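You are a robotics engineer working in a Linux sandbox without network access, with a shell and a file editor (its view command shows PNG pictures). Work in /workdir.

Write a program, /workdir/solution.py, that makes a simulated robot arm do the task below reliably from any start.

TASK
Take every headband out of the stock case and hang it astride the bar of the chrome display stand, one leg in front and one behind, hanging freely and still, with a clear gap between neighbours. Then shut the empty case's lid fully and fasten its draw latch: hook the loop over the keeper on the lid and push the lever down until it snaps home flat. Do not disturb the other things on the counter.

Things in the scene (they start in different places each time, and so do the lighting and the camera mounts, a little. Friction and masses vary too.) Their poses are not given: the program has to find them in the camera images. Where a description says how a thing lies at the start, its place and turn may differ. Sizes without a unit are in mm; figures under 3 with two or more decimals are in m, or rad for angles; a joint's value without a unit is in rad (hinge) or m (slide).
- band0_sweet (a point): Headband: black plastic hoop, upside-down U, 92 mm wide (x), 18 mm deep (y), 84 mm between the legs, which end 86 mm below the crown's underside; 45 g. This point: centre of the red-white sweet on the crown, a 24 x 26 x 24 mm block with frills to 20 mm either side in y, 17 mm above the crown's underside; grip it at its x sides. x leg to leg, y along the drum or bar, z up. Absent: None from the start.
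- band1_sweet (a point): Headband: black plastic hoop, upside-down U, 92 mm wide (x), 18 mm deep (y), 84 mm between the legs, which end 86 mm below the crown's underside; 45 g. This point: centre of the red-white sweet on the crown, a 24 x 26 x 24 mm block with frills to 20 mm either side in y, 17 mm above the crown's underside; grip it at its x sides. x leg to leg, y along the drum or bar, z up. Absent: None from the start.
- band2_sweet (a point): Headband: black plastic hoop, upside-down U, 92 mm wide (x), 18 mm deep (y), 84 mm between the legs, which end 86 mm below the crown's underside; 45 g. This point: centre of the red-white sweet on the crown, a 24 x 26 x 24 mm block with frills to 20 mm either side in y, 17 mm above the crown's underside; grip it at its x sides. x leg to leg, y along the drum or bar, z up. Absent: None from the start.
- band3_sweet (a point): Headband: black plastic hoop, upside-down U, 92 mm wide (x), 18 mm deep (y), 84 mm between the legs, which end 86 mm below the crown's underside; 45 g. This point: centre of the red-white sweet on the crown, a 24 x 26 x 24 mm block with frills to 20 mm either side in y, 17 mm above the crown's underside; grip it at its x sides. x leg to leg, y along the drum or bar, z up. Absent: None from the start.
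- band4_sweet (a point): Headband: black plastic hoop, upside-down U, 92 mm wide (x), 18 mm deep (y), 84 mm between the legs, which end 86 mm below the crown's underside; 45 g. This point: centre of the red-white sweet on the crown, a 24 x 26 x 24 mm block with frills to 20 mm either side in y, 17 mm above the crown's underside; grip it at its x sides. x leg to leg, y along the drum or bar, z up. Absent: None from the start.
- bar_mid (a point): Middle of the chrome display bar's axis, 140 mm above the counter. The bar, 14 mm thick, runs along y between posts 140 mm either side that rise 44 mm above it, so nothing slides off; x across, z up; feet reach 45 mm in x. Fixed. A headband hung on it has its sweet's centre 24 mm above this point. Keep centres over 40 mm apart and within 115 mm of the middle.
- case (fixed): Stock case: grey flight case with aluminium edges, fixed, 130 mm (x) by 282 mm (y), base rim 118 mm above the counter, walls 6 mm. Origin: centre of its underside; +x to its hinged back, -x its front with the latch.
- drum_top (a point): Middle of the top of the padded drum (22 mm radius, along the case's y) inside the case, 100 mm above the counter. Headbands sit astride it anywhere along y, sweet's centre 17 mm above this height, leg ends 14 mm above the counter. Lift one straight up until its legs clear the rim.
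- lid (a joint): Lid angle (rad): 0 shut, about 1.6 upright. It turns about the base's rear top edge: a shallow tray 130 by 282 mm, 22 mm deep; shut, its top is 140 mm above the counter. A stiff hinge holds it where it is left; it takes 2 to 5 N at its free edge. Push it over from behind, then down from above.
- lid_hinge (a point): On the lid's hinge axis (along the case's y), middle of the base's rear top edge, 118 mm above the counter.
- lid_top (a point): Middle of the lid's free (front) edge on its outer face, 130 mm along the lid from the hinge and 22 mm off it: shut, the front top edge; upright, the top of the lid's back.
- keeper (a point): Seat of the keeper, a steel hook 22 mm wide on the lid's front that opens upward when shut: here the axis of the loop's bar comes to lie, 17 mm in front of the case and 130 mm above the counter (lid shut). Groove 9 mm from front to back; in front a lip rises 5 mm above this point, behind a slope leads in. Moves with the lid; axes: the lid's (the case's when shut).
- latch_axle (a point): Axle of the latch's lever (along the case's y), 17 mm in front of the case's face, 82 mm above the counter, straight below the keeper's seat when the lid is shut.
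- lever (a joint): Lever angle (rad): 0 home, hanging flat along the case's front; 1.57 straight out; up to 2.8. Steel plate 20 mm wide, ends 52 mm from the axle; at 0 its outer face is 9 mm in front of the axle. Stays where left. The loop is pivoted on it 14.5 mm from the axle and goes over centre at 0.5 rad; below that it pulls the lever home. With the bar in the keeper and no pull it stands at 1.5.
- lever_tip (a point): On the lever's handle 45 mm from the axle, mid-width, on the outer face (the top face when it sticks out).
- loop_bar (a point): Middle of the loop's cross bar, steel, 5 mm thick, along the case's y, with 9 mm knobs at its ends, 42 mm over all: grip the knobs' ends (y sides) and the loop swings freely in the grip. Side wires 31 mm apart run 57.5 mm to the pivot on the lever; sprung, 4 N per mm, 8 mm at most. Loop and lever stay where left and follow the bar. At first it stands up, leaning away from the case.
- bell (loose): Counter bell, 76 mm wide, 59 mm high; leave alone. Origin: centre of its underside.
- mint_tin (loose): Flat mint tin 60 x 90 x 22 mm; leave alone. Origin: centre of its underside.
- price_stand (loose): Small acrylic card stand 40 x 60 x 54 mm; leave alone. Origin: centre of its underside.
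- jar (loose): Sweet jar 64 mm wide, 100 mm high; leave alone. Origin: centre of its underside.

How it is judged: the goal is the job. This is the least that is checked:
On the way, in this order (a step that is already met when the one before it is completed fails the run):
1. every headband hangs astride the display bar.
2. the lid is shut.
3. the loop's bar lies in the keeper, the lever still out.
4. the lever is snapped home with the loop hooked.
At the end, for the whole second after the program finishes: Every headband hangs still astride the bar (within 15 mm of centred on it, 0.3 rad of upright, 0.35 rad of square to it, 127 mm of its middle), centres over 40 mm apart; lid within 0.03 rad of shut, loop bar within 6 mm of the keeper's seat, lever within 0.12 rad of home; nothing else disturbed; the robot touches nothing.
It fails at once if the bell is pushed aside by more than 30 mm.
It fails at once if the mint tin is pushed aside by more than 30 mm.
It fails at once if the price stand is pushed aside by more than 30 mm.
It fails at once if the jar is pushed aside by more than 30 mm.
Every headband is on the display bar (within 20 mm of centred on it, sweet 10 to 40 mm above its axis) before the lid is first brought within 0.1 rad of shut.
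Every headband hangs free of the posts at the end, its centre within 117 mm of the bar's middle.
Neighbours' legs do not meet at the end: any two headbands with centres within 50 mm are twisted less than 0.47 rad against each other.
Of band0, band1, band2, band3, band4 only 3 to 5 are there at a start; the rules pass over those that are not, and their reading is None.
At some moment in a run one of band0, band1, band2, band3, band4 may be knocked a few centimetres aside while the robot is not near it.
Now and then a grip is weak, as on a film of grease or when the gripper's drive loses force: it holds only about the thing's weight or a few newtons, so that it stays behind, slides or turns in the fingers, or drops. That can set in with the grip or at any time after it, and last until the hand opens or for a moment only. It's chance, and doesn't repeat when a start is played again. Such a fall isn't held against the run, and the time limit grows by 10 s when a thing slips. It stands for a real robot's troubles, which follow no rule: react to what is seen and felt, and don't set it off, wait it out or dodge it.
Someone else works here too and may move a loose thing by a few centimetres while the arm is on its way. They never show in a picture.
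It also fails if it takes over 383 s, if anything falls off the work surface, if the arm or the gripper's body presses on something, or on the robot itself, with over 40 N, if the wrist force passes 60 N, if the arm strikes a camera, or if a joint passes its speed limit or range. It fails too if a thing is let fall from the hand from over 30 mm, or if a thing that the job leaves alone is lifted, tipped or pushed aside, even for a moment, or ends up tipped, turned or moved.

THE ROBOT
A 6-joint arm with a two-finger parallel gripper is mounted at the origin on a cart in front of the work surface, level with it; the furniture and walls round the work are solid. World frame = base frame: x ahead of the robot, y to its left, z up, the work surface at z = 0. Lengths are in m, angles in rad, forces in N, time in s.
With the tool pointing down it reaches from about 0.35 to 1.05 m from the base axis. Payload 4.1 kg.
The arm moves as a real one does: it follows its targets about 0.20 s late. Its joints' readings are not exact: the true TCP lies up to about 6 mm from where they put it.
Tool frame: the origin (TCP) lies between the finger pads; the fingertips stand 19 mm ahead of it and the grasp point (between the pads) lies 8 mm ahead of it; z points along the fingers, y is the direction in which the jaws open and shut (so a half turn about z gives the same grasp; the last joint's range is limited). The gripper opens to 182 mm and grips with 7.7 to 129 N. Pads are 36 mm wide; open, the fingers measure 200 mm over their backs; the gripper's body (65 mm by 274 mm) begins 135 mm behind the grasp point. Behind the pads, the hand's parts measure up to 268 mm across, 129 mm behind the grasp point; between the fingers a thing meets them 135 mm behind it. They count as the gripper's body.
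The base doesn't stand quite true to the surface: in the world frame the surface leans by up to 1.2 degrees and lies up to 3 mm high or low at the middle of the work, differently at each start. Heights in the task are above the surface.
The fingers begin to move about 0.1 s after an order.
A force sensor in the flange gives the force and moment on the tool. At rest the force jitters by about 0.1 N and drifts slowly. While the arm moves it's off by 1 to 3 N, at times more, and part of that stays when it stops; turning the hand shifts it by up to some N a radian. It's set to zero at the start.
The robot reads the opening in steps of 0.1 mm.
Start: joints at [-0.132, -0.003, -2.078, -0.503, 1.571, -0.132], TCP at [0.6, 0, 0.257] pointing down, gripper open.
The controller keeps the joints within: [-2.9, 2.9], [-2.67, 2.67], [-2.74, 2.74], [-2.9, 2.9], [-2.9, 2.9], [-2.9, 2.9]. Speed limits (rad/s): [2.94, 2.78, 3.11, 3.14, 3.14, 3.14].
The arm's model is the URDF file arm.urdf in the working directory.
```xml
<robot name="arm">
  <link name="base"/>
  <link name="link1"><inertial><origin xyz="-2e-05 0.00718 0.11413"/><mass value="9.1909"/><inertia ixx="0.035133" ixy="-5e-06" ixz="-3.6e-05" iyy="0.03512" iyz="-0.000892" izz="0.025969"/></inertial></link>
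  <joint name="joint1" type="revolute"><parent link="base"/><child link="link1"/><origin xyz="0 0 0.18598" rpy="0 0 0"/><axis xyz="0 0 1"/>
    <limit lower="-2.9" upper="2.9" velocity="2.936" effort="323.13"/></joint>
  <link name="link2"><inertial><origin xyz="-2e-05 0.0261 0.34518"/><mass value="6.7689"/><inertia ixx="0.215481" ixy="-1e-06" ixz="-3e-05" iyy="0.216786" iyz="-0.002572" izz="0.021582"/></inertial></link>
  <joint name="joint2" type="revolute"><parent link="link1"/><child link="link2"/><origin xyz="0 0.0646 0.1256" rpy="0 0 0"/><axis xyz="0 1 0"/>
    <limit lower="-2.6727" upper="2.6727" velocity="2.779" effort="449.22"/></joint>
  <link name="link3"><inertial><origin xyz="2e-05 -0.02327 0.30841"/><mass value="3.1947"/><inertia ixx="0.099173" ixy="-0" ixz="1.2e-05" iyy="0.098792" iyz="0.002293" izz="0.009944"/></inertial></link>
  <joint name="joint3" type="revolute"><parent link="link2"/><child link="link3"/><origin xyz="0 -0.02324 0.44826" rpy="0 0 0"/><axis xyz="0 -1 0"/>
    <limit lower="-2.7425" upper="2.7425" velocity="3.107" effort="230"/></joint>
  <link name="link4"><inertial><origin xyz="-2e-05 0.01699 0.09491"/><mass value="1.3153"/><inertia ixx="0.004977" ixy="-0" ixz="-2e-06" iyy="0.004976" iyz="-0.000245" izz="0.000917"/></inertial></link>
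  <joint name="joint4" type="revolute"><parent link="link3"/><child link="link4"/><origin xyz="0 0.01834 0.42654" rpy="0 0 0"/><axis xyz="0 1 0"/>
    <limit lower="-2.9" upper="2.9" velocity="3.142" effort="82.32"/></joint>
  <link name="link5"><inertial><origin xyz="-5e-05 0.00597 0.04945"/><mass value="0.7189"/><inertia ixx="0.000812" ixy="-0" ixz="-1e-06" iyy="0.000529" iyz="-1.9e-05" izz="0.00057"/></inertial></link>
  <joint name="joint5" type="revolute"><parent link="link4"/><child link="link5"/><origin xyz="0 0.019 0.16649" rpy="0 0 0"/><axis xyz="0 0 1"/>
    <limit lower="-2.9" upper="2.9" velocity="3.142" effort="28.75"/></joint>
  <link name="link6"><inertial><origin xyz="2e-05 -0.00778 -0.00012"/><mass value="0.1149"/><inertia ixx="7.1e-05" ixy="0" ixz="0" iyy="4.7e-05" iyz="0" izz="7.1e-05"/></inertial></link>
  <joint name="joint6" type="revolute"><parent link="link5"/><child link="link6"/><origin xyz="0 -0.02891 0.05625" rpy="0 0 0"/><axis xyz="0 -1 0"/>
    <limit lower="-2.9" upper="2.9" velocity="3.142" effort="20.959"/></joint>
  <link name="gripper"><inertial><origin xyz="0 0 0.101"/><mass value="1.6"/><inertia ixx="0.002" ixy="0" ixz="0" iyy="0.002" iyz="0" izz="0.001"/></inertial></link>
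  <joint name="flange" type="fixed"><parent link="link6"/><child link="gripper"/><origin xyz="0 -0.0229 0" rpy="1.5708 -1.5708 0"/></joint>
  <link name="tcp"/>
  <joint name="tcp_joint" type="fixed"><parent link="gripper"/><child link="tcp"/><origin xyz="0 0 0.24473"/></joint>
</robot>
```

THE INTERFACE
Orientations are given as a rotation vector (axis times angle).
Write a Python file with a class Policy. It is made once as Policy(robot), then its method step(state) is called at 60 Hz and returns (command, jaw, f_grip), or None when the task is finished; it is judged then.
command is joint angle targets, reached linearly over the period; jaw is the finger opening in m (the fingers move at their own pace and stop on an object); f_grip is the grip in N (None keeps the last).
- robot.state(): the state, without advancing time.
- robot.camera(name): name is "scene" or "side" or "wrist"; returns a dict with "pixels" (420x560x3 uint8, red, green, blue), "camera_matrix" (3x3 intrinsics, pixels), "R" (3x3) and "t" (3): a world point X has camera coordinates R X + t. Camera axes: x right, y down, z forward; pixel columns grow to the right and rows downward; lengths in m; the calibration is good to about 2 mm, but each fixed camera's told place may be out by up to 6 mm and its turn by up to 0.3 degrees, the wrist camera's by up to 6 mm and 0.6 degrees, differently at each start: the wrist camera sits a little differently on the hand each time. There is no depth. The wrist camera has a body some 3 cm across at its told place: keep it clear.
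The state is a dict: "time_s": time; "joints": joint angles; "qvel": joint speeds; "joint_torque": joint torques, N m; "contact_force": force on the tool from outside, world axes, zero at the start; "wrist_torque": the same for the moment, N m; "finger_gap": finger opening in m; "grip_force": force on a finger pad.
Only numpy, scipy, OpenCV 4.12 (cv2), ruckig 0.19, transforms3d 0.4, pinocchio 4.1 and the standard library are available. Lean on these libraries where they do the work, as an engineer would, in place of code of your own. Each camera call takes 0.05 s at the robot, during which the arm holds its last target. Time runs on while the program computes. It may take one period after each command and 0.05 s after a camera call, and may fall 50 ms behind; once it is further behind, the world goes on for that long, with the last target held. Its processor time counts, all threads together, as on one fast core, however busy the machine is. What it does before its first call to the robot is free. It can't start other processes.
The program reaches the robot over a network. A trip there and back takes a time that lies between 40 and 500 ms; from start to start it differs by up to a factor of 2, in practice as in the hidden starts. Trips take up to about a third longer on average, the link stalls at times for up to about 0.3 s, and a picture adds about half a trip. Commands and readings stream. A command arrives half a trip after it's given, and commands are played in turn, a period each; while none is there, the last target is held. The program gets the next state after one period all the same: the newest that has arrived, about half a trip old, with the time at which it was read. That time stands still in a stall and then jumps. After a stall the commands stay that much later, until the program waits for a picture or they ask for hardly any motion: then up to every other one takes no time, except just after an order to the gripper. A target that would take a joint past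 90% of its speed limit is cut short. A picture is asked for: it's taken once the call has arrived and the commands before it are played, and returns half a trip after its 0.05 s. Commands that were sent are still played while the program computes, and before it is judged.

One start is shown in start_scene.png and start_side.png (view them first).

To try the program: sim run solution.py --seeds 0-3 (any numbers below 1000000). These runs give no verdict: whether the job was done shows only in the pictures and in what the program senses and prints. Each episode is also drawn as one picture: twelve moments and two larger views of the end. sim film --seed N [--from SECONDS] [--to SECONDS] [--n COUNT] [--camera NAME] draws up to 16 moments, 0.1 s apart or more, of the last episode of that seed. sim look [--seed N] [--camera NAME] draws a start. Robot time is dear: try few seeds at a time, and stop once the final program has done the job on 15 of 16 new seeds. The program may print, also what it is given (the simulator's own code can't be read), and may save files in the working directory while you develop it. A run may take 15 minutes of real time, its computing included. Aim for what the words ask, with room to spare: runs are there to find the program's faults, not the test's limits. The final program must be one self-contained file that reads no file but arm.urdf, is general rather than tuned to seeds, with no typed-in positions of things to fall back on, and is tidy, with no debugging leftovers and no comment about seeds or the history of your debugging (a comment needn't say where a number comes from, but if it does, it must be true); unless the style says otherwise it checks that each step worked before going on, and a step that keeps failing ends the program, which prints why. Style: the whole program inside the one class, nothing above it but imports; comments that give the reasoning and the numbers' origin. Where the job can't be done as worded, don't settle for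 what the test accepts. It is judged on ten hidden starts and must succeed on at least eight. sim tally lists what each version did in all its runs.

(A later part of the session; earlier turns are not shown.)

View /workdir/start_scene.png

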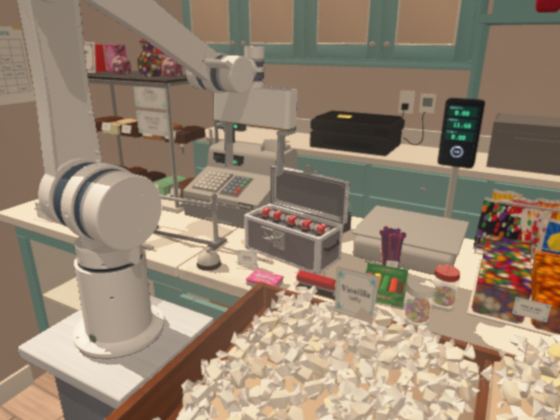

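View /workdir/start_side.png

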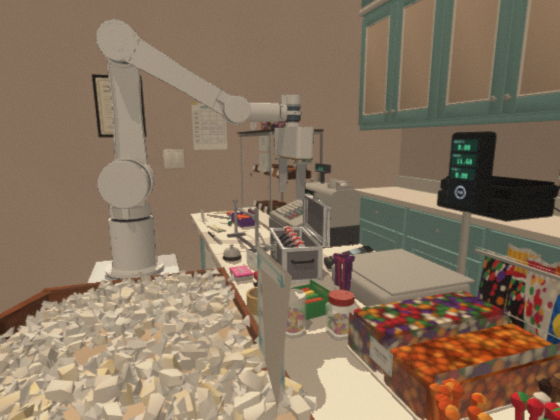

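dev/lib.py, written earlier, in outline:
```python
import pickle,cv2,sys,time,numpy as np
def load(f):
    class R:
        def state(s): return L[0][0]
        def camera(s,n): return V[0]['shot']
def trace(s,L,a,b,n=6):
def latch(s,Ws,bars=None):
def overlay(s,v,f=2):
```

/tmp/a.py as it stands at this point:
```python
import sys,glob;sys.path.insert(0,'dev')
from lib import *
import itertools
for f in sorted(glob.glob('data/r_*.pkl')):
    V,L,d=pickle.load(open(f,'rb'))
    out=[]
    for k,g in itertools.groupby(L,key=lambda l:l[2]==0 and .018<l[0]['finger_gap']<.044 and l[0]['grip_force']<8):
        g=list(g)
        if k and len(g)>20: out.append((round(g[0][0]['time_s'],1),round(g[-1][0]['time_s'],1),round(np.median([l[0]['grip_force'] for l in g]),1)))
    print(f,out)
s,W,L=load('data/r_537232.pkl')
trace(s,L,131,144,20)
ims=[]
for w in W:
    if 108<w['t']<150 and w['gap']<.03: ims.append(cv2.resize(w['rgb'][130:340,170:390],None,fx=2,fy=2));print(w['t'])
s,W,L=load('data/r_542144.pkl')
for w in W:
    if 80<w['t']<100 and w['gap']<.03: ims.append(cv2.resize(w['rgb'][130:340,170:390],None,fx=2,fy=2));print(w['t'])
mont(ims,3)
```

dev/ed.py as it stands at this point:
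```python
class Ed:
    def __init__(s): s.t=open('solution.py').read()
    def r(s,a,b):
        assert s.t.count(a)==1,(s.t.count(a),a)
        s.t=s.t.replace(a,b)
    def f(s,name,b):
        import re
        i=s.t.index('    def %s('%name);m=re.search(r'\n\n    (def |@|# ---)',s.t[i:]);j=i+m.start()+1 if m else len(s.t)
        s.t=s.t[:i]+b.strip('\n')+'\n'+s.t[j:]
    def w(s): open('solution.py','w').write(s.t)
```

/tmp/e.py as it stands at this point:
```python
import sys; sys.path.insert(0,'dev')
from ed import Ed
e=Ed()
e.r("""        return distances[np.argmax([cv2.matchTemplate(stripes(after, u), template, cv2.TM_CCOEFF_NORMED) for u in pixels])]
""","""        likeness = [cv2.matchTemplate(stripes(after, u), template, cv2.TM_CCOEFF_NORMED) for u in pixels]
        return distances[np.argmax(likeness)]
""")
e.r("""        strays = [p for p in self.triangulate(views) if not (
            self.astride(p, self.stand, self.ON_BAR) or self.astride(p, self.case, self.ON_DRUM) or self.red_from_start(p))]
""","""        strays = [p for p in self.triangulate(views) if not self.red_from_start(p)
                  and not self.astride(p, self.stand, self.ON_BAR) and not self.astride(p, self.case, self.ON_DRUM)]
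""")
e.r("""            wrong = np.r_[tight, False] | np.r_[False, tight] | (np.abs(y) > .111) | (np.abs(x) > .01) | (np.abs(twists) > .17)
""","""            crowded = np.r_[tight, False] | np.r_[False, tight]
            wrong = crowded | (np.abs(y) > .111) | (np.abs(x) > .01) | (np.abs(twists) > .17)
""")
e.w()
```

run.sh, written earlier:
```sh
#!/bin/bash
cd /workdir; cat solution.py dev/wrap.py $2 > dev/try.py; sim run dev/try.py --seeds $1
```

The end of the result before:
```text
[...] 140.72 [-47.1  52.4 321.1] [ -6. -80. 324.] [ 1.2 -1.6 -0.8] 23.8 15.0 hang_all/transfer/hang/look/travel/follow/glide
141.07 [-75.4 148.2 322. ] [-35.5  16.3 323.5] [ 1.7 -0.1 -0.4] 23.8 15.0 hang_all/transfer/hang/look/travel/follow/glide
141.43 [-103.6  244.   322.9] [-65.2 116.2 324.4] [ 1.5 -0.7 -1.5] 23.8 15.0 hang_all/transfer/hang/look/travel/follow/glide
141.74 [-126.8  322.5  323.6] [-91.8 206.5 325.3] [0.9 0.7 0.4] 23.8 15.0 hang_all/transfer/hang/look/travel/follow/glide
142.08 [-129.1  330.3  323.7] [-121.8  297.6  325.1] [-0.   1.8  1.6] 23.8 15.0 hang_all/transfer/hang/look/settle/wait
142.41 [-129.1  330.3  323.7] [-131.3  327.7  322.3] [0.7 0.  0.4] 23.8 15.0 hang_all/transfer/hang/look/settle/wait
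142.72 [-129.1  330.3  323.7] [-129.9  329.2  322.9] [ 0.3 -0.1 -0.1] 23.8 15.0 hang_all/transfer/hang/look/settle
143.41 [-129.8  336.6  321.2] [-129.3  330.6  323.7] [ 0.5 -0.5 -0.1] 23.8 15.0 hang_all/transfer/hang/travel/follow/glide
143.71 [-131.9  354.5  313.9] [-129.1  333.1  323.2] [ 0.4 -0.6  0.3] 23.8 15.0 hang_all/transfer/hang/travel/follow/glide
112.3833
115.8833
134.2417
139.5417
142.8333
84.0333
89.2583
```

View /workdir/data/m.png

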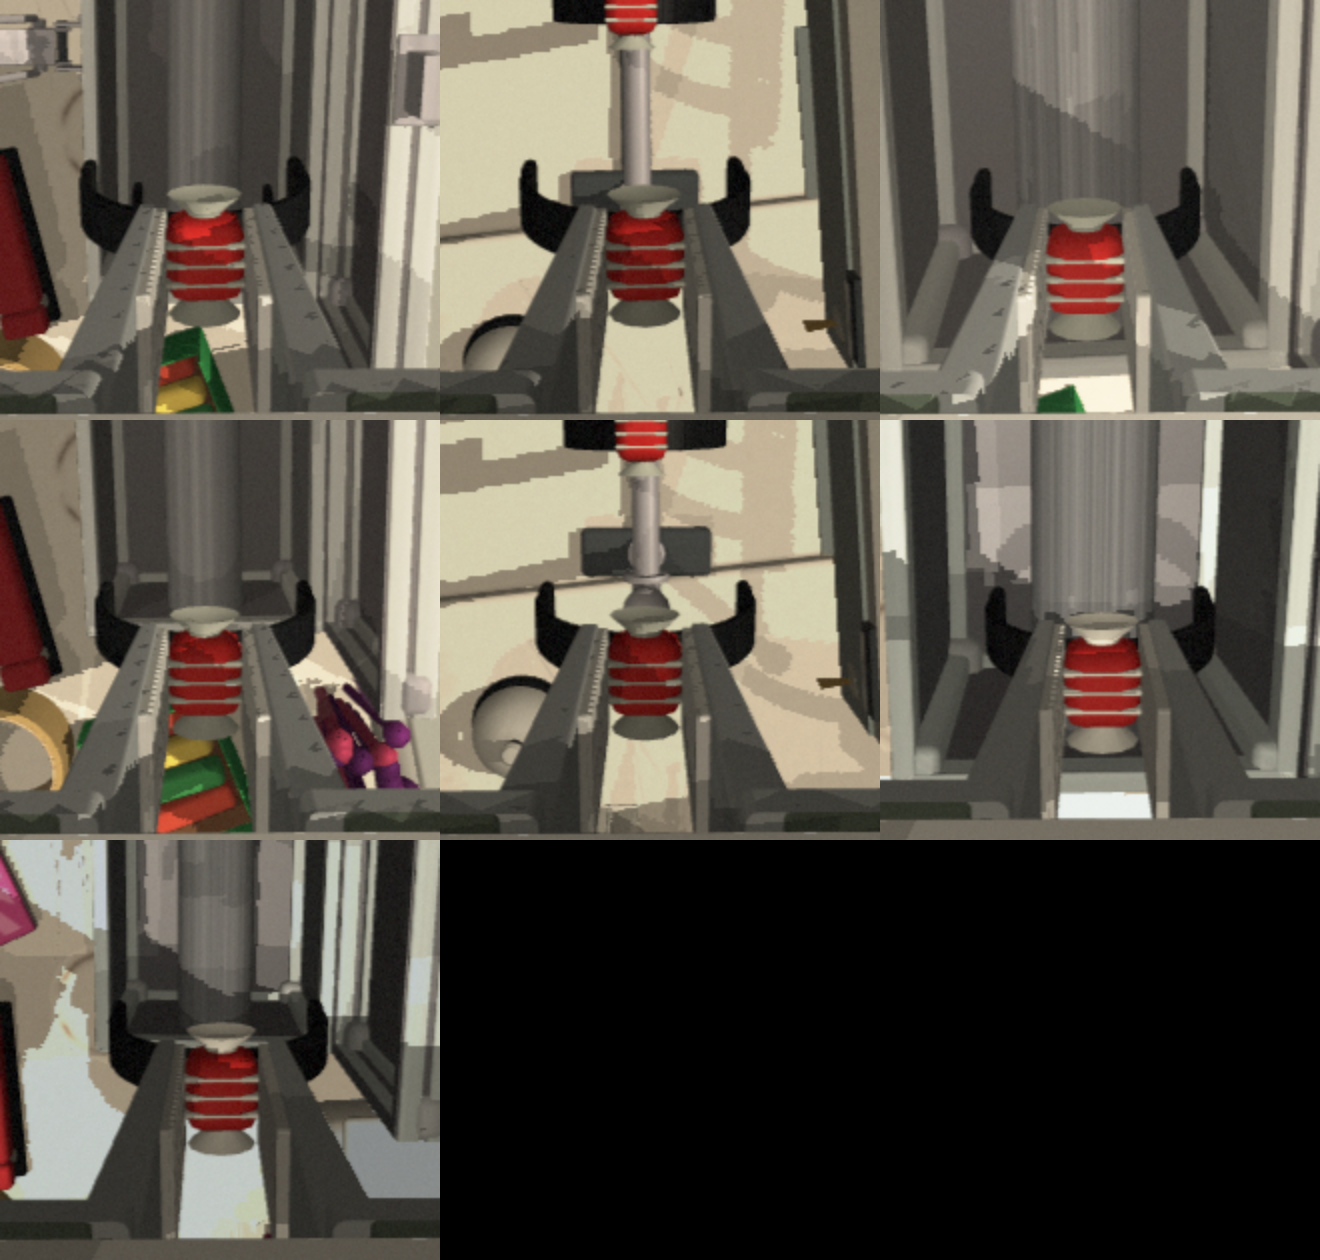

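```bash
cd /workdir && cat > /tmp/a.py <<'EOF'
import sys,glob;sys.path.insert(0,'dev')
from lib import *
import itertools
def slid(self, before, after, held):
    distances = np.arange(0, .018, .001)
    top = np.mgrid[-.007:.0071:.001, -.019:.0191:.0005, .008:1].reshape(3, -1).T
    points = self.apply(held, top) + distances[:, None, None] * (0, 0, 1)
    pixels = self.project(self.to_camera(after, self.MOUNT), points)
    def redness(view):
        r, g, _ = cv2.split(view["rgb"].astype(np.float32))
        return self.lookup((r - g) / (r + g + 10), pixels)
    c=np.corrcoef(redness(before)[0], redness(after))[0, 1:]
    return distances[c.argmax()],c
for f in ['537232','542144','540171','555171']:
    s,W,L=load('data/r_%s.pkl'%f);print(f)
    for i,w in enumerate(W):
        if w['gap']<.03 and W[i-1]['gap']>.03:
            g=w;T=s.fk(w['q']+s.est[s.JOINTS])
            p=min(s.sweets_along(W[i-1],s.case,s.ON_DRUM),key=lambda p:np.linalg.norm(s.apply(s.case,p)-T[:3,3]))
            held=s.in_hand(s.upright_band(W[i-1],s.case,p)[0],T)
        elif w['gap']<.03:
            d,c=slid(s,g,w,held);print(round(w['t']),s.slid(g,w,held),d,(c*100).astype(int))
    for k,g in itertools.groupby(L,key=lambda l:'hook_loop/approach' in l[3] and l[2]==0):
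        g=list(g)
        if k: trace(s,g,0,999,len(g)-1)
EOF
python3 /tmp/a.py
```

```text
537232
37 0.0 0.0 [98 93 81 67 55 47 41 35 30 27 24 23 24 26 28 31 32 32]
40 0.0 0.0 [98 93 81 67 55 47 41 35 29 26 24 23 24 25 26 29 31 31]
62 0.0 0.0 [99 94 81 67 55 47 40 34 29 26 24 23 24 25 27 29 30 30]
65 0.0 0.0 [99 94 81 67 56 47 41 34 30 27 24 23 24 25 27 29 30 30]
88 0.002 0.002 [83 94 97 91 80 67 55 45 38 32 27 24 22 21 22 24 26 27]
91 0.002 0.002 [83 93 97 91 80 67 55 45 38 32 27 23 21 20 21 23 25 27]
112 0.0 0.0 [99 94 83 69 57 49 43 36 32 29 25 23 24 25 27 29 30 31]
116 0.0 0.0 [99 94 82 69 57 49 43 36 31 28 25 23 25 25 27 29 30 31]
140 0.0 0.016 [39 38 34 31 29 28 29 32 36 40 45 52 59 69 83 94 98 94]
143 0.0 0.016 [40 39 35 32 30 29 29 32 36 40 45 52 59 69 83 93 98 94]
195.89 [-90.9  -0.  148. ] [-87.8  -0.7 150.8] [-1.9  6.2  0.7] 41.8 12.0 fasten_latch/hook_loop/approach/move/follow/glide
199.03 [-89.6  -0.2 145.3] [-89.9  -0.1 142. ] [ 0.8 -5.8  2. ] 41.8 12.0 fasten_latch/hook_loop/approach/settle
542144
37 0.002 0.002 [88 96 97 88 76 63 52 44 36 30 26 22 21 21 22 23 25 27]
40 0.002 0.002 [88 96 97 89 77 64 52 44 37 31 27 23 21 21 22 23 25 28]
61 0.0 0.0 [99 94 82 69 57 47 39 34 30 25 22 21 21 23 24 26 27 27]
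65 0.0 0.0 [99 94 82 68 56 47 39 33 29 24 21 20 20 22 23 25 26 26]
89 0.015 0.014 [36 33 29 28 28 30 33 37 43 49 57 69 81 92 98 96 87 74]
122 0.0 0.0 [97 89 75 61 50 41 34 28 25 21 19 19 20 21 24 27 29 29]
125 0.0 0.0 [97 89 75 61 50 41 34 28 24 21 19 19 20 21 24 27 29 28]
175.90 [-90.9   0.  148. ] [-87.7  -0.8 150.9] [-1.3  6.   1.6] 41.8 12.0 fasten_latch/hook_loop/approach/move/follow/glide
178.57 [-88.7  -0.3 147.9] [-91.5   0.4 143.7] [ 0.9 -7.6 -0.1] 41.8 12.0 fasten_latch/hook_loop/approach/settle
540171
38 0.0 0.0 [99 94 82 68 56 47 40 34 29 25 22 23 23 25 27 29 31 33]
41 0.0 0.0 [99 94 82 68 56 47 39 34 29 24 22 22 23 24 26 28 30 32]
64 0.002 0.002 [83 94 97 92 80 67 56 47 39 33 29 25 22 21 22 23 26 28]
67 0.002 0.002 [83 94 97 91 80 67 55 47 39 32 28 25 21 21 22 23 26 28]
91 0.008 0.008 [ 7 12 18 27 37 51 67 78 78 69 55 41 31 25 21 19 18 19]
126 0.002 0.002 [43 58 64 60 51 41 33 29 26 25 25 27 29 32 36 41 45 48]
129 0.002 0.002 [43 58 64 61 51 41 33 28 26 24 24 26 28 31 36 41 46 50]
151 0.0 0.0 [99 94 81 67 55 46 39 34 28 24 22 21 21 23 25 26 29 30]
154 0.0 0.0 [99 93 81 67 55 46 39 34 28 24 23 22 22 24 26 27 30 31]
204.14 [-90.9  -0.  148. ] [-90.7   0.  148.2] [ 0.1 -7.3  1.7] 41.8 12.0 fasten_latch/hook_loop/approach/move/follow/glide
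206.49 [-91.  -0. 141.] [-90.3  -0.  141.6] [ 1.7 -6.   2.5] 41.8 12.0 fasten_latch/hook_loop/approach/settle/wait
555171
37 0.0 0.0 [98 94 84 71 58 49 42 36 33 28 24 23 21 23 24 26 29 31]
40 0.0 0.0 [98 94 83 70 58 49 41 35 31 26 23 22 20 22 23 25 28 31]
63 0.0 0.0 [99 94 84 71 59 50 41 36 32 26 23 21 20 21 22 24 27 29]
66 0.0 0.0 [99 94 84 71 59 50 41 36 31 26 23 20 19 20 21 23 26 28]
87 0.0 0.0 [99 94 83 71 59 49 41 36 31 26 24 21 20 21 22 25 28 30]
90 0.0 0.0 [99 94 83 71 59 49 41 37 32 27 25 22 21 22 23 26 28 30]
112 0.0 0.0 [98 94 83 70 58 48 42 35 30 27 23 21 20 20 23 25 27 30]
115 0.0 0.0 [98 94 83 71 58 49 42 36 31 27 22 20 19 20 23 24 27 30]
167.61 [-90.9  -0.  148. ] [-88.3  -1.  150.4] [-0.9  9.3  1.8] 41.8 12.0 fasten_latch/hook_loop/approach/move/follow/glide
170.66 [-87.4  -1.3 147.4] [-87.2  -1.1 145.1] [-3.8  3.6  9.7] 41.8 12.0 fasten_latch/hook_loop/approach/settle
196.38 [-90.9  -0.1 148. ] [-91.6   0.1 147.7] [0.4 2.1 1.4] 41.8 12.0 fasten_latch/hook_loop/approach/move/follow/glide
198.66 [-91.   -0.1 141. ] [-90.9  -0.  141.1] [0.8 2.1 2.5] 41.8 12.0 fasten_latch/hook_loop/approach/settle/wait
```

```bash
cd /workdir && cat > /tmp/a.py <<'EOF'
import sys,glob;sys.path.insert(0,'dev')
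from lib import *
for f in ['537232','542144','540171']:
    s,W,L=load('data/r_%s.pkl'%f);print(f)
    for st,q,j,w in [l for l in L if 'hook_loop' in l[3] and l[2]==0][::24]:
        s.q=q;s.state=st;C=np.linalg.inv(s.case)
        print('%.2f'%st['time_s'],(C@s.target)[:3,3]*1e3,((C@s.reached)-(C@s.target))[:3,3]*1e3,C[:3,:3]@st['contact_force'],(st['joints']-q)*1e3,q*1e3,w[22:])
    Ws=[w for w in W if w['who']=='find_loop']
    print([s.locate_loop(Ws[i:i+4],i==8)*1e3 for i in range(0,len(Ws),4)])
EOF
python3 /tmp/a.py
```

```text
537232
187.50 [-122.    0.  140.] [-0. -0. -0.] [-0.5  0.2  0.2] [ 0.1 -0.  -0.1 -0.1 -0.3 -0.2] [ -612.9   -96.7 -2506.2  -839.5  1556.4  -402.5] /close
187.89 [-122.    0.  140.] [-0. -0. -0.] [-0.4  0.3 -0. ] [ 0.1 -0.  -0.  -0.  -0.3 -0.1] [ -612.9   -96.7 -2506.2  -839.5  1556.4  -402.5] /close
188.28 [-122.    0.  140.] [ 0.  -0.1  0. ] [-0.7 -0.2  0.1] [ 0.1 -0.   0.  -0.  -0.3 -0. ] [ -612.9   -96.7 -2506.2  -839.5  1556.4  -402.5] /wait
188.69 [-121.8   -0.   140.2] [-0.2 -0.  -0.2] [-0.5 -0.1 -0.1] [-0.   0.  -0.6 -0.7 -0.3 -0.1] [ -612.8   -96.8 -2505.6  -838.8  1556.5  -402.4] /follow/glide
189.08 [-117.5   -0.   144.3] [-4.5 -0.  -4.3] [-0.7 -0.1 -0.1] [ -3.7   0.7 -14.5 -15.2  -0.3  -3.8] [ -609.1   -97.4 -2491.7  -824.2  1556.5  -398.8] /follow/glide
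189.47 [-111.9   -0.   148.6] [-6.6  0.  -5.4] [-0.7 -0.7 -3.5] [ -5.2  -1.9 -19.1 -16.3  -0.4  -5. ] [ -604.5   -94.8 -2474.9  -810.   1556.5  -394.1] /follow/glide
189.88 [-110.7   -0.   149.4] [-1.9 -0.1 -0.9] [-1.2  0.6 -3.1] [-1.5 -2.5 -5.8 -4.1 -0.3 -1.7] [ -603.5   -93.7 -2471.4  -807.6  1556.5  -393.1] /follow/glide
190.24 [-104.3   -0.   151.3] [-6.7 -0.1 -2.1] [-1.4  0.4 -2.9] [ -5.2 -11.2 -16.4  -5.2  -0.4  -5.2] [ -598.5   -82.9 -2455.8  -802.7  1556.5  -388.1] /follow/glide
190.69 [-96.5  -0.  152.7] [-11.9  -0.1  -2.5] [-1.7  1.3 -2.1] [ -9.2 -22.5 -27.9  -5.3  -0.4  -9. ] [ -592.6   -67.3 -2437.6  -800.   1556.6  -382.2] /follow/glide
191.07 [-91.  -0. 153.] [-10.3  -0.1  -1. ] [-1.7 -0.2 -1.9] [ -7.7 -22.1 -23.2  -1.3  -0.4  -7.7] [ -588.5   -55.  -2425.4  -800.1  1556.6  -378.1] /follow/glide
191.47 [-90.9  -0.  153. ] [-2.5 -0.2 -0.1] [-1.9  0.3 -0.8] [-1.8 -5.7 -5.4  0.1 -0.5 -1.9] [ -588.4   -54.9 -2425.4  -800.2  1556.6  -378.1] /settle/wait
191.89 [-90.9  -0.  151.7] [-0.1 -0.1  1.2] [-2.  -0.  -0.2] [-0.  -3.2  1.3  4.6 -0.5  0. ] [ -588.5   -51.9 -2426.8  -804.6  1556.6  -378.1] /take_up/move/follow/glide
192.29 [-90.9  -0.  150.5] [-0.5 -0.   1.1] [-0.7 -2.4  2.4] [-0.  -3.3  2.8  9.  -0.7  0.1] [ -588.5   -48.8 -2428.2  -809.1  1556.6  -378.1] /take_up/settle/wait
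192.69 [-90.9  -0.  150.5] [ 0.9 -0.4  0.8] [-1.7  4.2 -0.5] [ 0.1  0.2  2.8  2.3 -0.2  0.1] [ -588.5   -48.8 -2428.2  -809.1  1556.6  -378.1] /take_up/settle
193.06 [-90.9  -0.  150.5] [ 1.2 -0.5  1.1] [-1.6  5.5 -1.5] [ 0.1  0.2  2.7  1.3 -0.1  0.1] [ -588.5   -48.8 -2428.2  -809.1  1556.6  -378.1] /take_up/settle
193.48 [-90.9  -0.  150.5] [ 1.2 -0.4  1.1] [-1.7  5.4 -1.4] [ 0.1  0.1  2.7  1.3 -0.1  0.1] [ -588.5   -48.8 -2428.2  -809.1  1556.6  -378.1] /take_up/settle
193.90 [-90.9  -0.  150.3] [ 1.2 -0.4  1.3] [-1.7  5.4 -1.4] [ 0.1 -0.4  3.   2.  -0.1  0.1] [ -588.5   -48.3 -2428.5  -809.8  1556.6  -378.2] /take_up/move/follow/glide
194.27 [-90.9  -0.  148. ] [ 1.4 -0.5  3.6] [-2.2  5.5 -1.5] [ 0.2 -5.6  5.6  9.3  0.1  0.2] [ -588.6   -42.7 -2431.   -818.1  1556.6  -378.2] /take_up/settle/wait
194.68 [-90.9  -0.  148. ] [ 3.1 -0.7  2.7] [-1.7  5.9  1.1] [ 0.2 -0.2  5.6  1.   1.5  0.1] [ -588.6   -42.7 -2431.   -818.1  1556.6  -378.2] /take_up/settle/wait
195.09 [-90.9  -0.  148. ] [ 3.1 -0.7  2.8] [-1.9  6.3  0.9] [ 0.2 -0.1  5.6  0.8  1.5  0.1] [ -588.6   -42.7 -2431.   -818.1  1556.6  -378.2] /take_up/settle
195.50 [-90.9  -0.  148. ] [ 3.1 -0.7  2.8] [-1.9  6.3  0.9] [ 0.2 -0.1  5.6  0.8  1.5  0.2] [ -588.6   -42.7 -2431.   -818.1  1556.6  -378.2] /take_up/settle
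195.88 [-90.9  -0.  148. ] [ 3.1 -0.7  2.8] [-1.8  6.4  1. ] [ 0.2 -0.1  5.6  0.8  1.5  0.2] [ -588.6   -42.7 -2431.   -818.1  1556.6  -378.2] /take_up/settle
196.29 [-91.   -0.  146.8] [ 3.1 -0.7  4. ] [-1.8  6.2  0.9] [ 0.2 -3.2  7.   5.2  1.5  0.2] [ -588.6   -39.6 -2432.4  -822.5  1556.6  -378.3] /approach/move/follow/glide
196.68 [-91.   -0.  144.8] [ 3.2 -0.7  4.9] [-1.2  5.7  2.6] [ 0.3 -5.5  7.7  7.8  1.5  0.3] [ -588.7   -34.6 -2434.6  -829.7  1556.6  -378.3] /approach/move/follow/glide
197.09 [-91.   -0.  142.8] [ 3.2 -0.7  5.1] [-1.3  5.1  2.5] [ 0.3 -5.9  7.9  8.4  1.4  0.3] [ -588.7   -29.6 -2436.8  -836.9  1556.6  -378.4] /approach/move/follow/glide
197.45 [-91.  -0. 141.] [ 3.2 -0.7  5. ] [-1.6  4.4  2.5] [ 0.4 -5.9  7.8  8.4  1.4  0.4] [ -588.8   -25.2 -2438.7  -843.2  1556.6  -378.4] /approach/move/follow/glide
197.89 [-89.6  -0.2 145.3] [-0.2  0.1 -2.6] [ 0.8 -5.   2.4] [-0.   6.1 -2.9 -8.6 -0.  -0.1] [ -588.5   -33.2 -2433.7  -833.1  1557.3  -378. ] /approach/settle
198.24 [-89.6  -0.2 145.3] [-0.3  0.1 -3.3] [ 0.7 -5.8  2. ] [ -0.1   7.9  -3.6 -10.9  -0.   -0.1] [ -588.5   -33.2 -2433.7  -833.1  1557.3  -378. ] /approach/settle
198.69 [-89.6  -0.2 145.3] [-0.3  0.1 -3.3] [ 0.8 -5.7  2.1] [ -0.1   7.9  -3.6 -10.9  -0.   -0. ] [ -588.5   -33.2 -2433.7  -833.1  1557.3  -378. ] /approach/settle
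[array([-114.,    0.,  130.]), array([-84.5,   0. , 133.5]), array([-84.5,   0. , 129.5])]
542144
167.66 [-122.3    0.   142.5] [ 0.2  0.4 -0. ] [-0.2 -0.1  0.6] [ 0.  -0.  -0.1 -0.1  1.2 -0. ] [ -489.5  -161.9 -2562.1  -834.1  1562.8  -449.1] /close
168.03 [-122.3    0.   142.5] [0.2 0.4 0. ] [-0.1 -0.2  0.4] [ 0.  -0.  -0.  -0.   1.2 -0. ] [ -489.5  -161.9 -2562.1  -834.1  1562.8  -449.1] /close
168.43 [-122.3    0.   142.5] [0.1 0.1 0. ] [-0.1  0.3  0.7] [ 0.1 -0.   0.  -0.   0.5 -0. ] [ -489.5  -161.9 -2562.1  -834.1  1562.8  -449.1] /wait
168.84 [-122.     0.   142.7] [-0.2  0.1 -0.2] [-0.1  0.   0.6] [-0.3 -0.1 -0.9 -0.8  0.5 -0.4] [ -489.1  -161.8 -2561.2  -833.4  1562.9  -448.7] /follow/glide
169.24 [-116.4    0.   146.4] [-5.8  0.1 -3.9] [-0.  -0.1  0.6] [ -5.7  -4.2 -16.5 -12.2   0.5  -5.8] [ -483.7  -157.7 -2545.4  -821.5  1562.9  -443.3] /follow/glide
169.63 [-111.     0.   149.2] [-6.3 -0.  -3.5] [-1.3  0.4 -2.3] [ -5.6  -6.6 -16.4  -9.3  -0.6  -5.6] [ -478.7  -151.5 -2531.1  -813.4  1562.9  -438.3] /follow/glide
170.04 [-109.3    0.   149.9] [-2.2 -0.1 -0.9] [-1.1  0.4 -2.9] [-1.9 -3.3 -5.4 -2.1 -0.6 -2. ] [ -477.   -148.6 -2526.7  -812.   1562.9  -436.6] /follow/glide
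170.45 [-101.7    0.   151.9] [-7.7 -0.2 -2. ] [-1.6  1.1 -2.5] [ -6.9 -14.3 -17.8  -3.6  -0.7  -6.7] [ -470.2  -134.4 -2508.9  -808.3  1562.9  -429.8] /follow/glide
170.86 [-93.9   0.  152.9] [-8.  -0.2 -1. ] [-1.5  0.7 -2.2] [ -7.  -17.4 -17.5  -0.3  -0.7  -7. ] [ -463.3  -117.  -2491.5  -808.2  1562.9  -422.9] /follow/glide
171.22 [-90.9   0.  153. ] [-3.9 -0.2 -0.2] [-2.1 -0.1 -1.6] [-3.2 -8.8 -7.9  1.1 -0.8 -3.2] [ -460.7  -109.9 -2485.3  -809.1  1562.9  -420.3] /settle/wait
171.64 [-90.9   0.  153. ] [-0.4 -0.1 -0.2] [-1.9 -1.3 -1. ] [-0.1 -0.2 -0.1  1.1 -0.9 -0.1] [ -460.7  -109.9 -2485.3  -809.1  1562.9  -420.3] /settle/wait
172.06 [-90.9   0.  150.5] [-0.4 -0.1  2.3] [-1.8 -1.4 -1.2] [ 0.  -6.8  2.9 10.6 -0.9  0. ] [ -460.8  -103.3 -2488.2  -818.6  1562.9  -420.4] /take_up/move/follow/glide
172.45 [-90.9   0.  150.5] [ 0.6 -0.4  0.9] [-1.3  3.5  2.4] [ 0.1 -0.5  3.   3.8 -0.5  0.1] [ -460.8  -103.3 -2488.2  -818.7  1562.9  -420.4] /take_up/settle/wait
172.86 [-90.9   0.  150.5] [ 1.3 -0.5  1.2] [-1.3  4.8  0.6] [0.1 0.1 2.9 1.1 0.1 0.1] [ -460.8  -103.3 -2488.2  -818.7  1562.9  -420.4] /take_up/settle
173.26 [-90.9   0.  150.5] [ 1.3 -0.5  1.2] [-1.3  4.8  0.7] [0.1 0.1 2.9 1.1 0.1 0.1] [ -460.8  -103.3 -2488.2  -818.7  1562.9  -420.4] /take_up/settle
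173.66 [-90.9   0.  150.5] [ 1.3 -0.5  1.2] [-1.4  4.8  0.8] [0.1 0.1 2.9 1.1 0.1 0. ] [ -460.8  -103.3 -2488.2  -818.7  1562.9  -420.4] /take_up/settle
174.01 [-90.9   0.  148.5] [ 1.3 -0.5  3.2] [-1.3  4.9  0.7] [ 0.1 -5.1  5.2  8.6  0.1  0.1] [ -460.8   -98.1 -2490.5  -826.2  1562.9  -420.4] /take_up/move/follow/glide
174.47 [-90.9   0.  148. ] [ 2.8 -0.7  3. ] [-1.4  5.2  1.5] [ 0.1 -1.6  5.9  3.3  1.4  0.1] [ -460.8   -96.6 -2491.2  -828.3  1562.9  -420.4] /take_up/settle/wait
174.86 [-90.9   0.  148. ] [ 3.2 -0.8  2.9] [-1.3  6.1  1.5] [ 0.1 -0.1  5.9  0.9  1.7  0.1] [ -460.8   -96.6 -2491.2  -828.3  1562.9  -420.4] /take_up/settle
175.25 [-90.9   0.  148. ] [ 3.3 -0.8  2.9] [-1.3  6.   1.6] [ 0.2 -0.1  5.9  0.9  1.8  0.1] [ -460.8   -96.6 -2491.2  -828.3  1562.9  -420.4] /take_up/settle
175.63 [-90.9   0.  148. ] [ 3.3 -0.8  2.8] [-1.3  6.   1.5] [ 0.1 -0.1  5.9  0.9  1.8  0.1] [ -460.8   -96.6 -2491.2  -828.3  1562.9  -420.4] /take_up/settle
176.02 [-90.9   0.  147.9] [ 3.3 -0.8  2.9] [-1.1  6.   1.5] [ 0.1 -0.3  6.   1.2  1.8  0.1] [ -460.8   -96.4 -2491.3  -828.6  1562.9  -420.4] /approach/move/follow/glide
176.46 [-91.    0.  146.1] [ 3.3 -0.8  4.7] [-1.2  6.   1.6] [ 0.2 -5.2  8.1  8.2  1.8  0.1] [ -460.9   -91.5 -2493.4  -835.6  1562.9  -420.5] /approach/move/follow/glide
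176.86 [-91.    0.  144.1] [ 4.4 -1.   5.8] [-0.9  6.   2.5] [ 0.2 -5.7  9.8  8.4  2.7  0.2] [ -460.9   -86.  -2495.6  -843.3  1562.9  -420.5] /approach/move/follow/glide
177.26 [-91.    0.  142.1] [ 2.3 -0.3  3.9] [ 0.9 -5.2  2.6] [ 0.1 -5.7  5.4  6.6  2.   0.2] [ -460.9   -80.6 -2497.9  -851.1  1562.9  -420.5] /approach/move/follow/glide
177.63 [-88.7  -0.3 147.9] [-1.8  0.3 -5. ] [ 0.9 -5.1  2.4] [ -0.    9.8  -6.3 -12.6  -1.6  -0. ] [ -460.8   -91.5 -2490.5  -837.   1564.9  -420.3] /approach/settle
178.06 [-88.7  -0.3 147.9] [-2.8  0.6 -4.2] [ 0.7 -7.4 -0.2] [-0.1  5.2 -6.4 -6.6 -1.7 -0. ] [ -460.8   -91.5 -2490.5  -837.   1564.9  -420.3] /approach/settle
178.46 [-88.7  -0.3 147.9] [-2.8  0.7 -4.2] [ 0.6 -7.8  0. ] [-0.1  5.2 -6.3 -6.5 -1.7 -0. ] [ -460.8   -91.5 -2490.5  -837.   1564.9  -420.3] /approach/settle
[array([-114.2,    0. ,  132.5]), array([-84.8,   0. , 133. ]), array([-84.2,   0. , 129.8])]
540171
197.25 [-127.     0.   139.3] [0.2 0.5 0.2] [ 0.7  0.3 -0.2] [ 0.5 -0.3  0.1 -0.   1.   0.4] [ -511.8  -165.7 -2553.7  -812.2  1564.4  -316.2] /close
197.64 [-127.     0.   139.3] [0.  0.  0.2] [ 0.4  0.4 -0.4] [ 0.5 -0.3  0.  -0.  -0.5  0.5] [ -511.8  -165.7 -2553.7  -812.2  1564.4  -316.2] /close
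198.04 [-127.     0.   139.3] [-0.1 -0.1 -0.2] [0.  0.2 0.5] [ 0.5  0.5  0.  -0.  -1.   0.5] [ -511.8  -165.7 -2553.7  -812.2  1564.4  -316.2] /wait
198.45 [-126.7   -0.   139.5] [-0.4 -0.  -0.5] [0.3 0.2 1. ] [ 0.3  0.6 -0.9 -0.8 -1.   0.3] [ -511.6  -165.6 -2552.7  -811.4  1564.4  -316.1] /follow/glide
198.86 [-121.2   -0.   143.7] [-5.9 -0.  -4.7] [ 0.4 -0.3  0.7] [ -3.4  -2.8 -17.5 -14.1  -1.1  -3.5] [ -507.8  -162.2 -2536.1  -798.1  1564.5  -312.3] /follow/glide
199.26 [-114.3   -0.   147.8] [-10.1  -0.7  -6.8] [-0.5  7.6 -2.6] [ -8.   -8.  -26.4 -15.3  -0.6  -8.2] [ -503.2  -154.2 -2516.7  -786.6  1564.5  -307.7] /follow/glide
199.66 [-110.9   -0.   149.3] [-5.2 -0.9 -2.9] [ 0.2  2.5 -3.5] [ -4.7  -5.6 -13.   -6.2  -1.   -4.2] [ -501.   -149.2 -2507.8  -782.7  1564.6  -305.5] /follow/glide
200.05 [-106.8   -0.   150.6] [-4.3 -0.5 -1.4] [-0.2 -1.4 -3.5] [ -3.   -7.7 -10.7  -3.2  -1.3  -2.9] [ -498.4  -141.6 -2497.6  -780.1  1564.6  -302.8] /follow/glide
200.42 [-98.9  -0.  152.3] [-9.3 -0.4 -2.1] [-0.6 -0.8 -3.4] [ -5.8 -19.1 -21.9  -2.8  -1.4  -5.8] [ -493.5  -125.2 -2479.   -778.   1564.6  -297.9] /follow/glide
200.82 [-91.6  -0.  153. ] [-8.9 -0.3 -0.9] [-1.  -0.2 -2.8] [ -5.2 -20.4 -19.5   1.   -1.3  -5.3] [ -489.1  -107.7 -2462.8  -779.1  1564.7  -293.5] /follow/glide
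201.24 [-90.9  -0.  153. ] [-1.9 -0.3 -0.3] [-0.9  0.1 -2. ] [-0.9 -3.7 -3.3  1.4 -1.3 -1. ] [ -488.7  -106.1 -2461.4  -779.4  1564.7  -293.1] /settle/wait
201.62 [-90.9  -0.  152.9] [-0.5 -0.2 -0.2] [-1.4 -2.6 -2. ] [-0.1 -0.4  0.   1.5 -1.1 -0. ] [ -488.7  -106.  -2461.4  -779.6  1564.7  -293.1] /take_up/move/follow/glide
202.04 [-90.9  -0.  150.5] [-0.4 -0.2  2.2] [-1.3 -4.1 -1.8] [-0.1 -6.2  3.1 10.6 -0.8  0. ] [ -488.7   -99.9 -2464.4  -788.7  1564.7  -293.2] /take_up/settle/wait
202.43 [-90.9  -0.  150.5] [ 1.4 -0.2  1.3] [-1.2 -2.   0.3] [-0.   0.1  3.1  1.4  0.8  0. ] [ -488.7   -99.9 -2464.4  -788.7  1564.7  -293.2] /take_up/settle/wait
202.85 [-90.9  -0.  150.5] [ 1.7 -0.2  1.5] [-1.3 -0.7 -0.9] [-0.   0.1  3.   0.4  0.9  0. ] [ -488.7   -99.9 -2464.4  -788.7  1564.7  -293.2] /take_up/settle
203.25 [-90.9  -0.  150.5] [ 0.8 -0.1  0.7] [ 0.2 -4.5  1.8] [-0.1  0.1  0.8 -1.1  0.7  0. ] [ -488.7   -99.9 -2464.4  -788.7  1564.7  -293.2] /take_up/settle
203.61 [-90.9  -0.  148. ] [ 0.6 -0.   3. ] [ 0.5 -5.2  1.6] [-0.  -6.3  3.4  8.1  0.6  0.1] [ -488.7   -93.6 -2467.5  -798.   1564.7  -293.2] /take_up/settle/wait
204.06 [-90.9  -0.  148. ] [0.2 0.1 0.3] [ 0.2 -7.2  1.3] [-0.  -0.5  0.2 -0.   0.5  0.1] [ -488.7   -93.6 -2467.5  -798.   1564.7  -293.2] /take_up/settle/wait
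204.46 [-90.9  -0.  147.3] [0.3 0.  0.9] [ 0.1 -7.2  1.8] [-0.1 -1.7  0.8  1.5  0.5  0.1] [ -488.8   -91.9 -2468.2  -800.5  1564.7  -293.2] /approach/move/follow/glide
204.83 [-91.   -0.  145.4] [0.4 0.  2.4] [ 0.  -6.8  1.5] [-0.  -5.5  2.5  6.8  0.5  0.1] [ -488.8   -86.8 -2470.6  -807.9  1564.7  -293.2] /approach/move/follow/glide
205.25 [-91.   -0.  143.4] [0.4 0.  2.4] [ 0.3 -6.8  1.4] [ 0.  -5.5  2.6  6.9  0.5  0.1] [ -488.8   -81.7 -2472.9  -815.4  1564.7  -293.3] /approach/move/follow/glide
205.65 [-91.   -0.  141.4] [0.5 0.  2.5] [ 0.6 -6.6  1.2] [ 0.  -5.8  2.7  7.1  0.5  0.1] [ -488.8   -76.5 -2475.2  -822.8  1564.7  -293.3] /approach/move/follow/glide
206.05 [-91.  -0. 141.] [0.6 0.  1.1] [ 1.6 -6.1  2.4] [ 0.  -1.8  1.   1.   0.6  0.1] [ -488.8   -75.4 -2475.7  -824.4  1564.7  -293.3] /approach/move/follow/glide
206.46 [-91.  -0. 141.] [ 0.7 -0.   0.6] [ 1.5 -6.2  2.4] [ 0.  -0.1  0.4 -1.4  0.6  0.1] [ -488.8   -75.4 -2475.7  -824.4  1564.7  -293.3] /approach/settle/wait
[array([-118.8,    0. ,  129. ]), array([-83. ,   0. , 130.8]), array([-84.5,   0. , 129.2])]
```

```bash
cd /workdir && cat > /tmp/e.py <<'EOF'
import sys; sys.path.insert(0,'dev')
from ed import Ed
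e=Ed()
e.f('slid','''
    def slid(self, before, after, held):
        """How far the sweet has slid towards the fingertips between two pictures. Its top is
        compared from frill to frill, since one stripe looks like the next."""
        distances = np.arange(0, .021, .001)
        top = self.apply(held, np.mgrid[-.007:.0071:.001, -.019:.0191:.0005, .008:1].reshape(3, -1).T)
        pixels = self.project(self.to_camera(after, self.MOUNT), top + distances[:, None, None] * (0, 0, 1))

        def redness(view):
            r, g, _ = cv2.split(view["rgb"].astype(np.float32))
            return self.lookup((r - g) / (r + g + 10), pixels)
        return distances[np.corrcoef(redness(before)[0], redness(after))[0, 1:].argmax()]
''')
e.f('close','''
    def firm(self):
        return self.state["grip_force"] > .6 * self.grip

    def close(self, force):
        """Closes until the fingers have come to rest and returns their gap. If the pads are felt
        to press far less than ordered, the thing is let go and gripped afresh."""
        opening = self.jaw
        for _ in range(4):
            self.jaw, self.grip = 0., force
            readings = {}  # by time, because a stalled link repeats the last one
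            for _ in range(3 * self.RATE):
                yield
                readings[self.state["time_s"]] = gap = self.state["finger_gap"]
                if gap < opening - .003 and np.ptp(list(readings.values())[-15:]) < .0003:
                    break
            if self.firm() or gap < .002:
                return gap
            print("The grip is weak; gripping afresh")
            yield from self.open_to(opening)
        raise self.Failed("the gripper has lost its force")
''')
e.f('lift_out','''
    def lift_out(self, band, grip, gripped):
        """Lifts clear, straightening a leaning hand on the way. A headband that snags, is held
        weakly or is seen sliding out of the fingers is put back for a fresh grip."""
        held = self.in_hand(band, grip)
        loose, square = self.raised(grip, .012), self.raised(band @ np.linalg.inv(held), .045)
        yield from self.take_up(loose)
        if ((yield from self.move(loose, .04, 20)) and (yield from self.move(square, .07, 20))
                and self.holding() and self.firm() and (yield from self.rise(self.TRAVEL, 15))):
            slid = self.slid(gripped, self.picture(), held)
            yield from self.wait(.05)
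            if self.holding() and self.firm() and slid < .0055:
                return True
            loose = self.raised(grip, slid + .005)
        if self.state["finger_gap"] > .003:
            yield from self.move(square, .08, 8)
            yield from self.approach(loose, .03, 8)
        return False
''')
e.r("over = .061          # 13 mm above","over = .062          # 14 mm above")
e.r("way + [(.015, over)])","way + [(-.03, over)])")
e.r("""                    seat = holder(.02, .049)  # 1 mm to the front, as the hand strays back when it turns down
                    yield from self.settle()
                    for _ in range(2):
                        yield from self.take_up(seat)
                    yield from self.approach(seat, .005, 12)
""","""                    # The elbow reverses here and was measured to stick for up to 0.01 rad. Starting
                    # 2 mm behind the seat and slanting forward frees it while the bar is above the lip.
                    yield from self.settle()
                    yield from self.approach(holder(.025, .056), .015, 25)
                    yield from self.approach(holder(.015, .049), .005, 15)
""")
e.w()
EOF
python3 /tmp/e.py; time dev/run.sh 27,13,14
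```

```text
seed 27: ran (233.45 s, 3.25 s of it while the program computed)
  peaks (forces smoothed over 0.04 s; joint_speed as a share of its limit): {'wrist_N': 14.65, 'joint_speed': 0.48}
  printed:
    4 headbands in the case, lid open 1.62 rad
    The grip is weak; gripping afresh
    Headbands hang at [  40.   -8.  -55. -104.] mm, within 5 mm of centred and 0.04 rad of square
    Lid shut: its stop was felt +0.3 mm from where expected
    Lever home, loop's bar 2.8 mm from the keeper's seat
    Headbands hang at [  40.   -8.  -55. -104.] mm, within 5 mm of centred and 0.03 rad of square
    Done
    PEAKS [(13.2, 155.9833, 'shut_lid/move/follow/glide'), (15.1, 156.2667, 'shut_lid/move/follow/glide'), (13.0, 211.9833, 'fasten_latch/push_lever/move/follow'), (13.2, 212.2167, 'fasten_latch/push_lever/move/follow')]
    data/r_536266.pkl [  -1.5    1.6    0.6    3.1   -7.8    0.3    0.     1.6   -2.9    4.1    1.3    8.9  -17.     8.7  536.4 -266.3    0.9 -317.5  523.4  322.6    8.5   -2.8]
seed 13: ran (188.61 s, 3.57 s of it while the program computed)
  peaks (forces smoothed over 0.04 s; joint_speed as a share of its limit): {'wrist_N': 23.97, 'joint_speed': 0.52}; upsets: ['band0 knocked at 50.0 s']
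  printed:
    3 headbands in the case, lid open 1.60 rad
    The grip is weak; gripping afresh
    Headbands hang at [ 60.   1. -60.] mm, within 2 mm of centred and 0.05 rad of square
    Lid shut: its stop was felt +0.1 mm from where expected
    Lever home, loop's bar 2.5 mm from the keeper's seat
    Headbands hang at [ 61.   1. -60.] mm, within 2 mm of centred and 0.04 rad of square
    Done
    PEAKS [(13.4, 118.0167, 'shut_lid/move/follow/glide'), (9.6, 139.0667, 'fasten_latch/hook_loop/approach/move'), (24.4, 142.3667, 'fasten_latch/hook_loop/approach/settle'), (9.4, 170.1333, 'fasten_latch/push_lever/move/follow')]
    data/r_554150.pkl [  -1.7   -0.6    5.3    0.1   -4.6   -2.5   -0.     0.9   -2.7    4.5    0.7    8.9   11.     4.4  554.5 -150.3   -0.9  -59.9  506.4  225.3    1.9 -250.4]
seed 14: ran (221.04 s, 2.82 s of it while the program computed)
  peaks (forces smoothed over 0.04 s; joint_speed as a share of its limit): {'wrist_N': 14.43, 'joint_speed': 0.51}; upsets: ['band4 knocked at 49.2 s']
  printed:
    4 headbands in the case, lid open 1.61 rad
    Headbands hang at [104.  29. -31. -91.] mm, within 6 mm of centred and 0.11 rad of square
    Lid shut: its stop was felt +0.1 mm from where expected
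    Lever home, loop's bar 3.0 mm from the keeper's seat
    Headbands hang at [104.  29. -31. -91.] mm, within 6 mm of centred and 0.11 rad of square
    Done
    PEAKS [(14.6, 145.7333, 'shut_lid/move/follow/glide'), (11.9, 201.0417, 'fasten_latch/push_lever/move/follow')]
    data/r_532194.pkl [  -1.4   -2.1    2.9    3.1    4.6    0.8   -0.     1.1   -2.5    4.9    1.7    8.    -9.6   -7.9  532.2 -195.     0.3 -262.1  452.7  213.1   -3.   -30.3]
seed 13 drawn, picture: /workdir/pics/film_31_13.png
seed 14 drawn, picture: /workdir/pics/film_31_14.png
seed 27 drawn, picture: /workdir/pics/film_31_27.png
3 run

real	3m49.540s
user	0m0.032s
sys	0m0.026s
```

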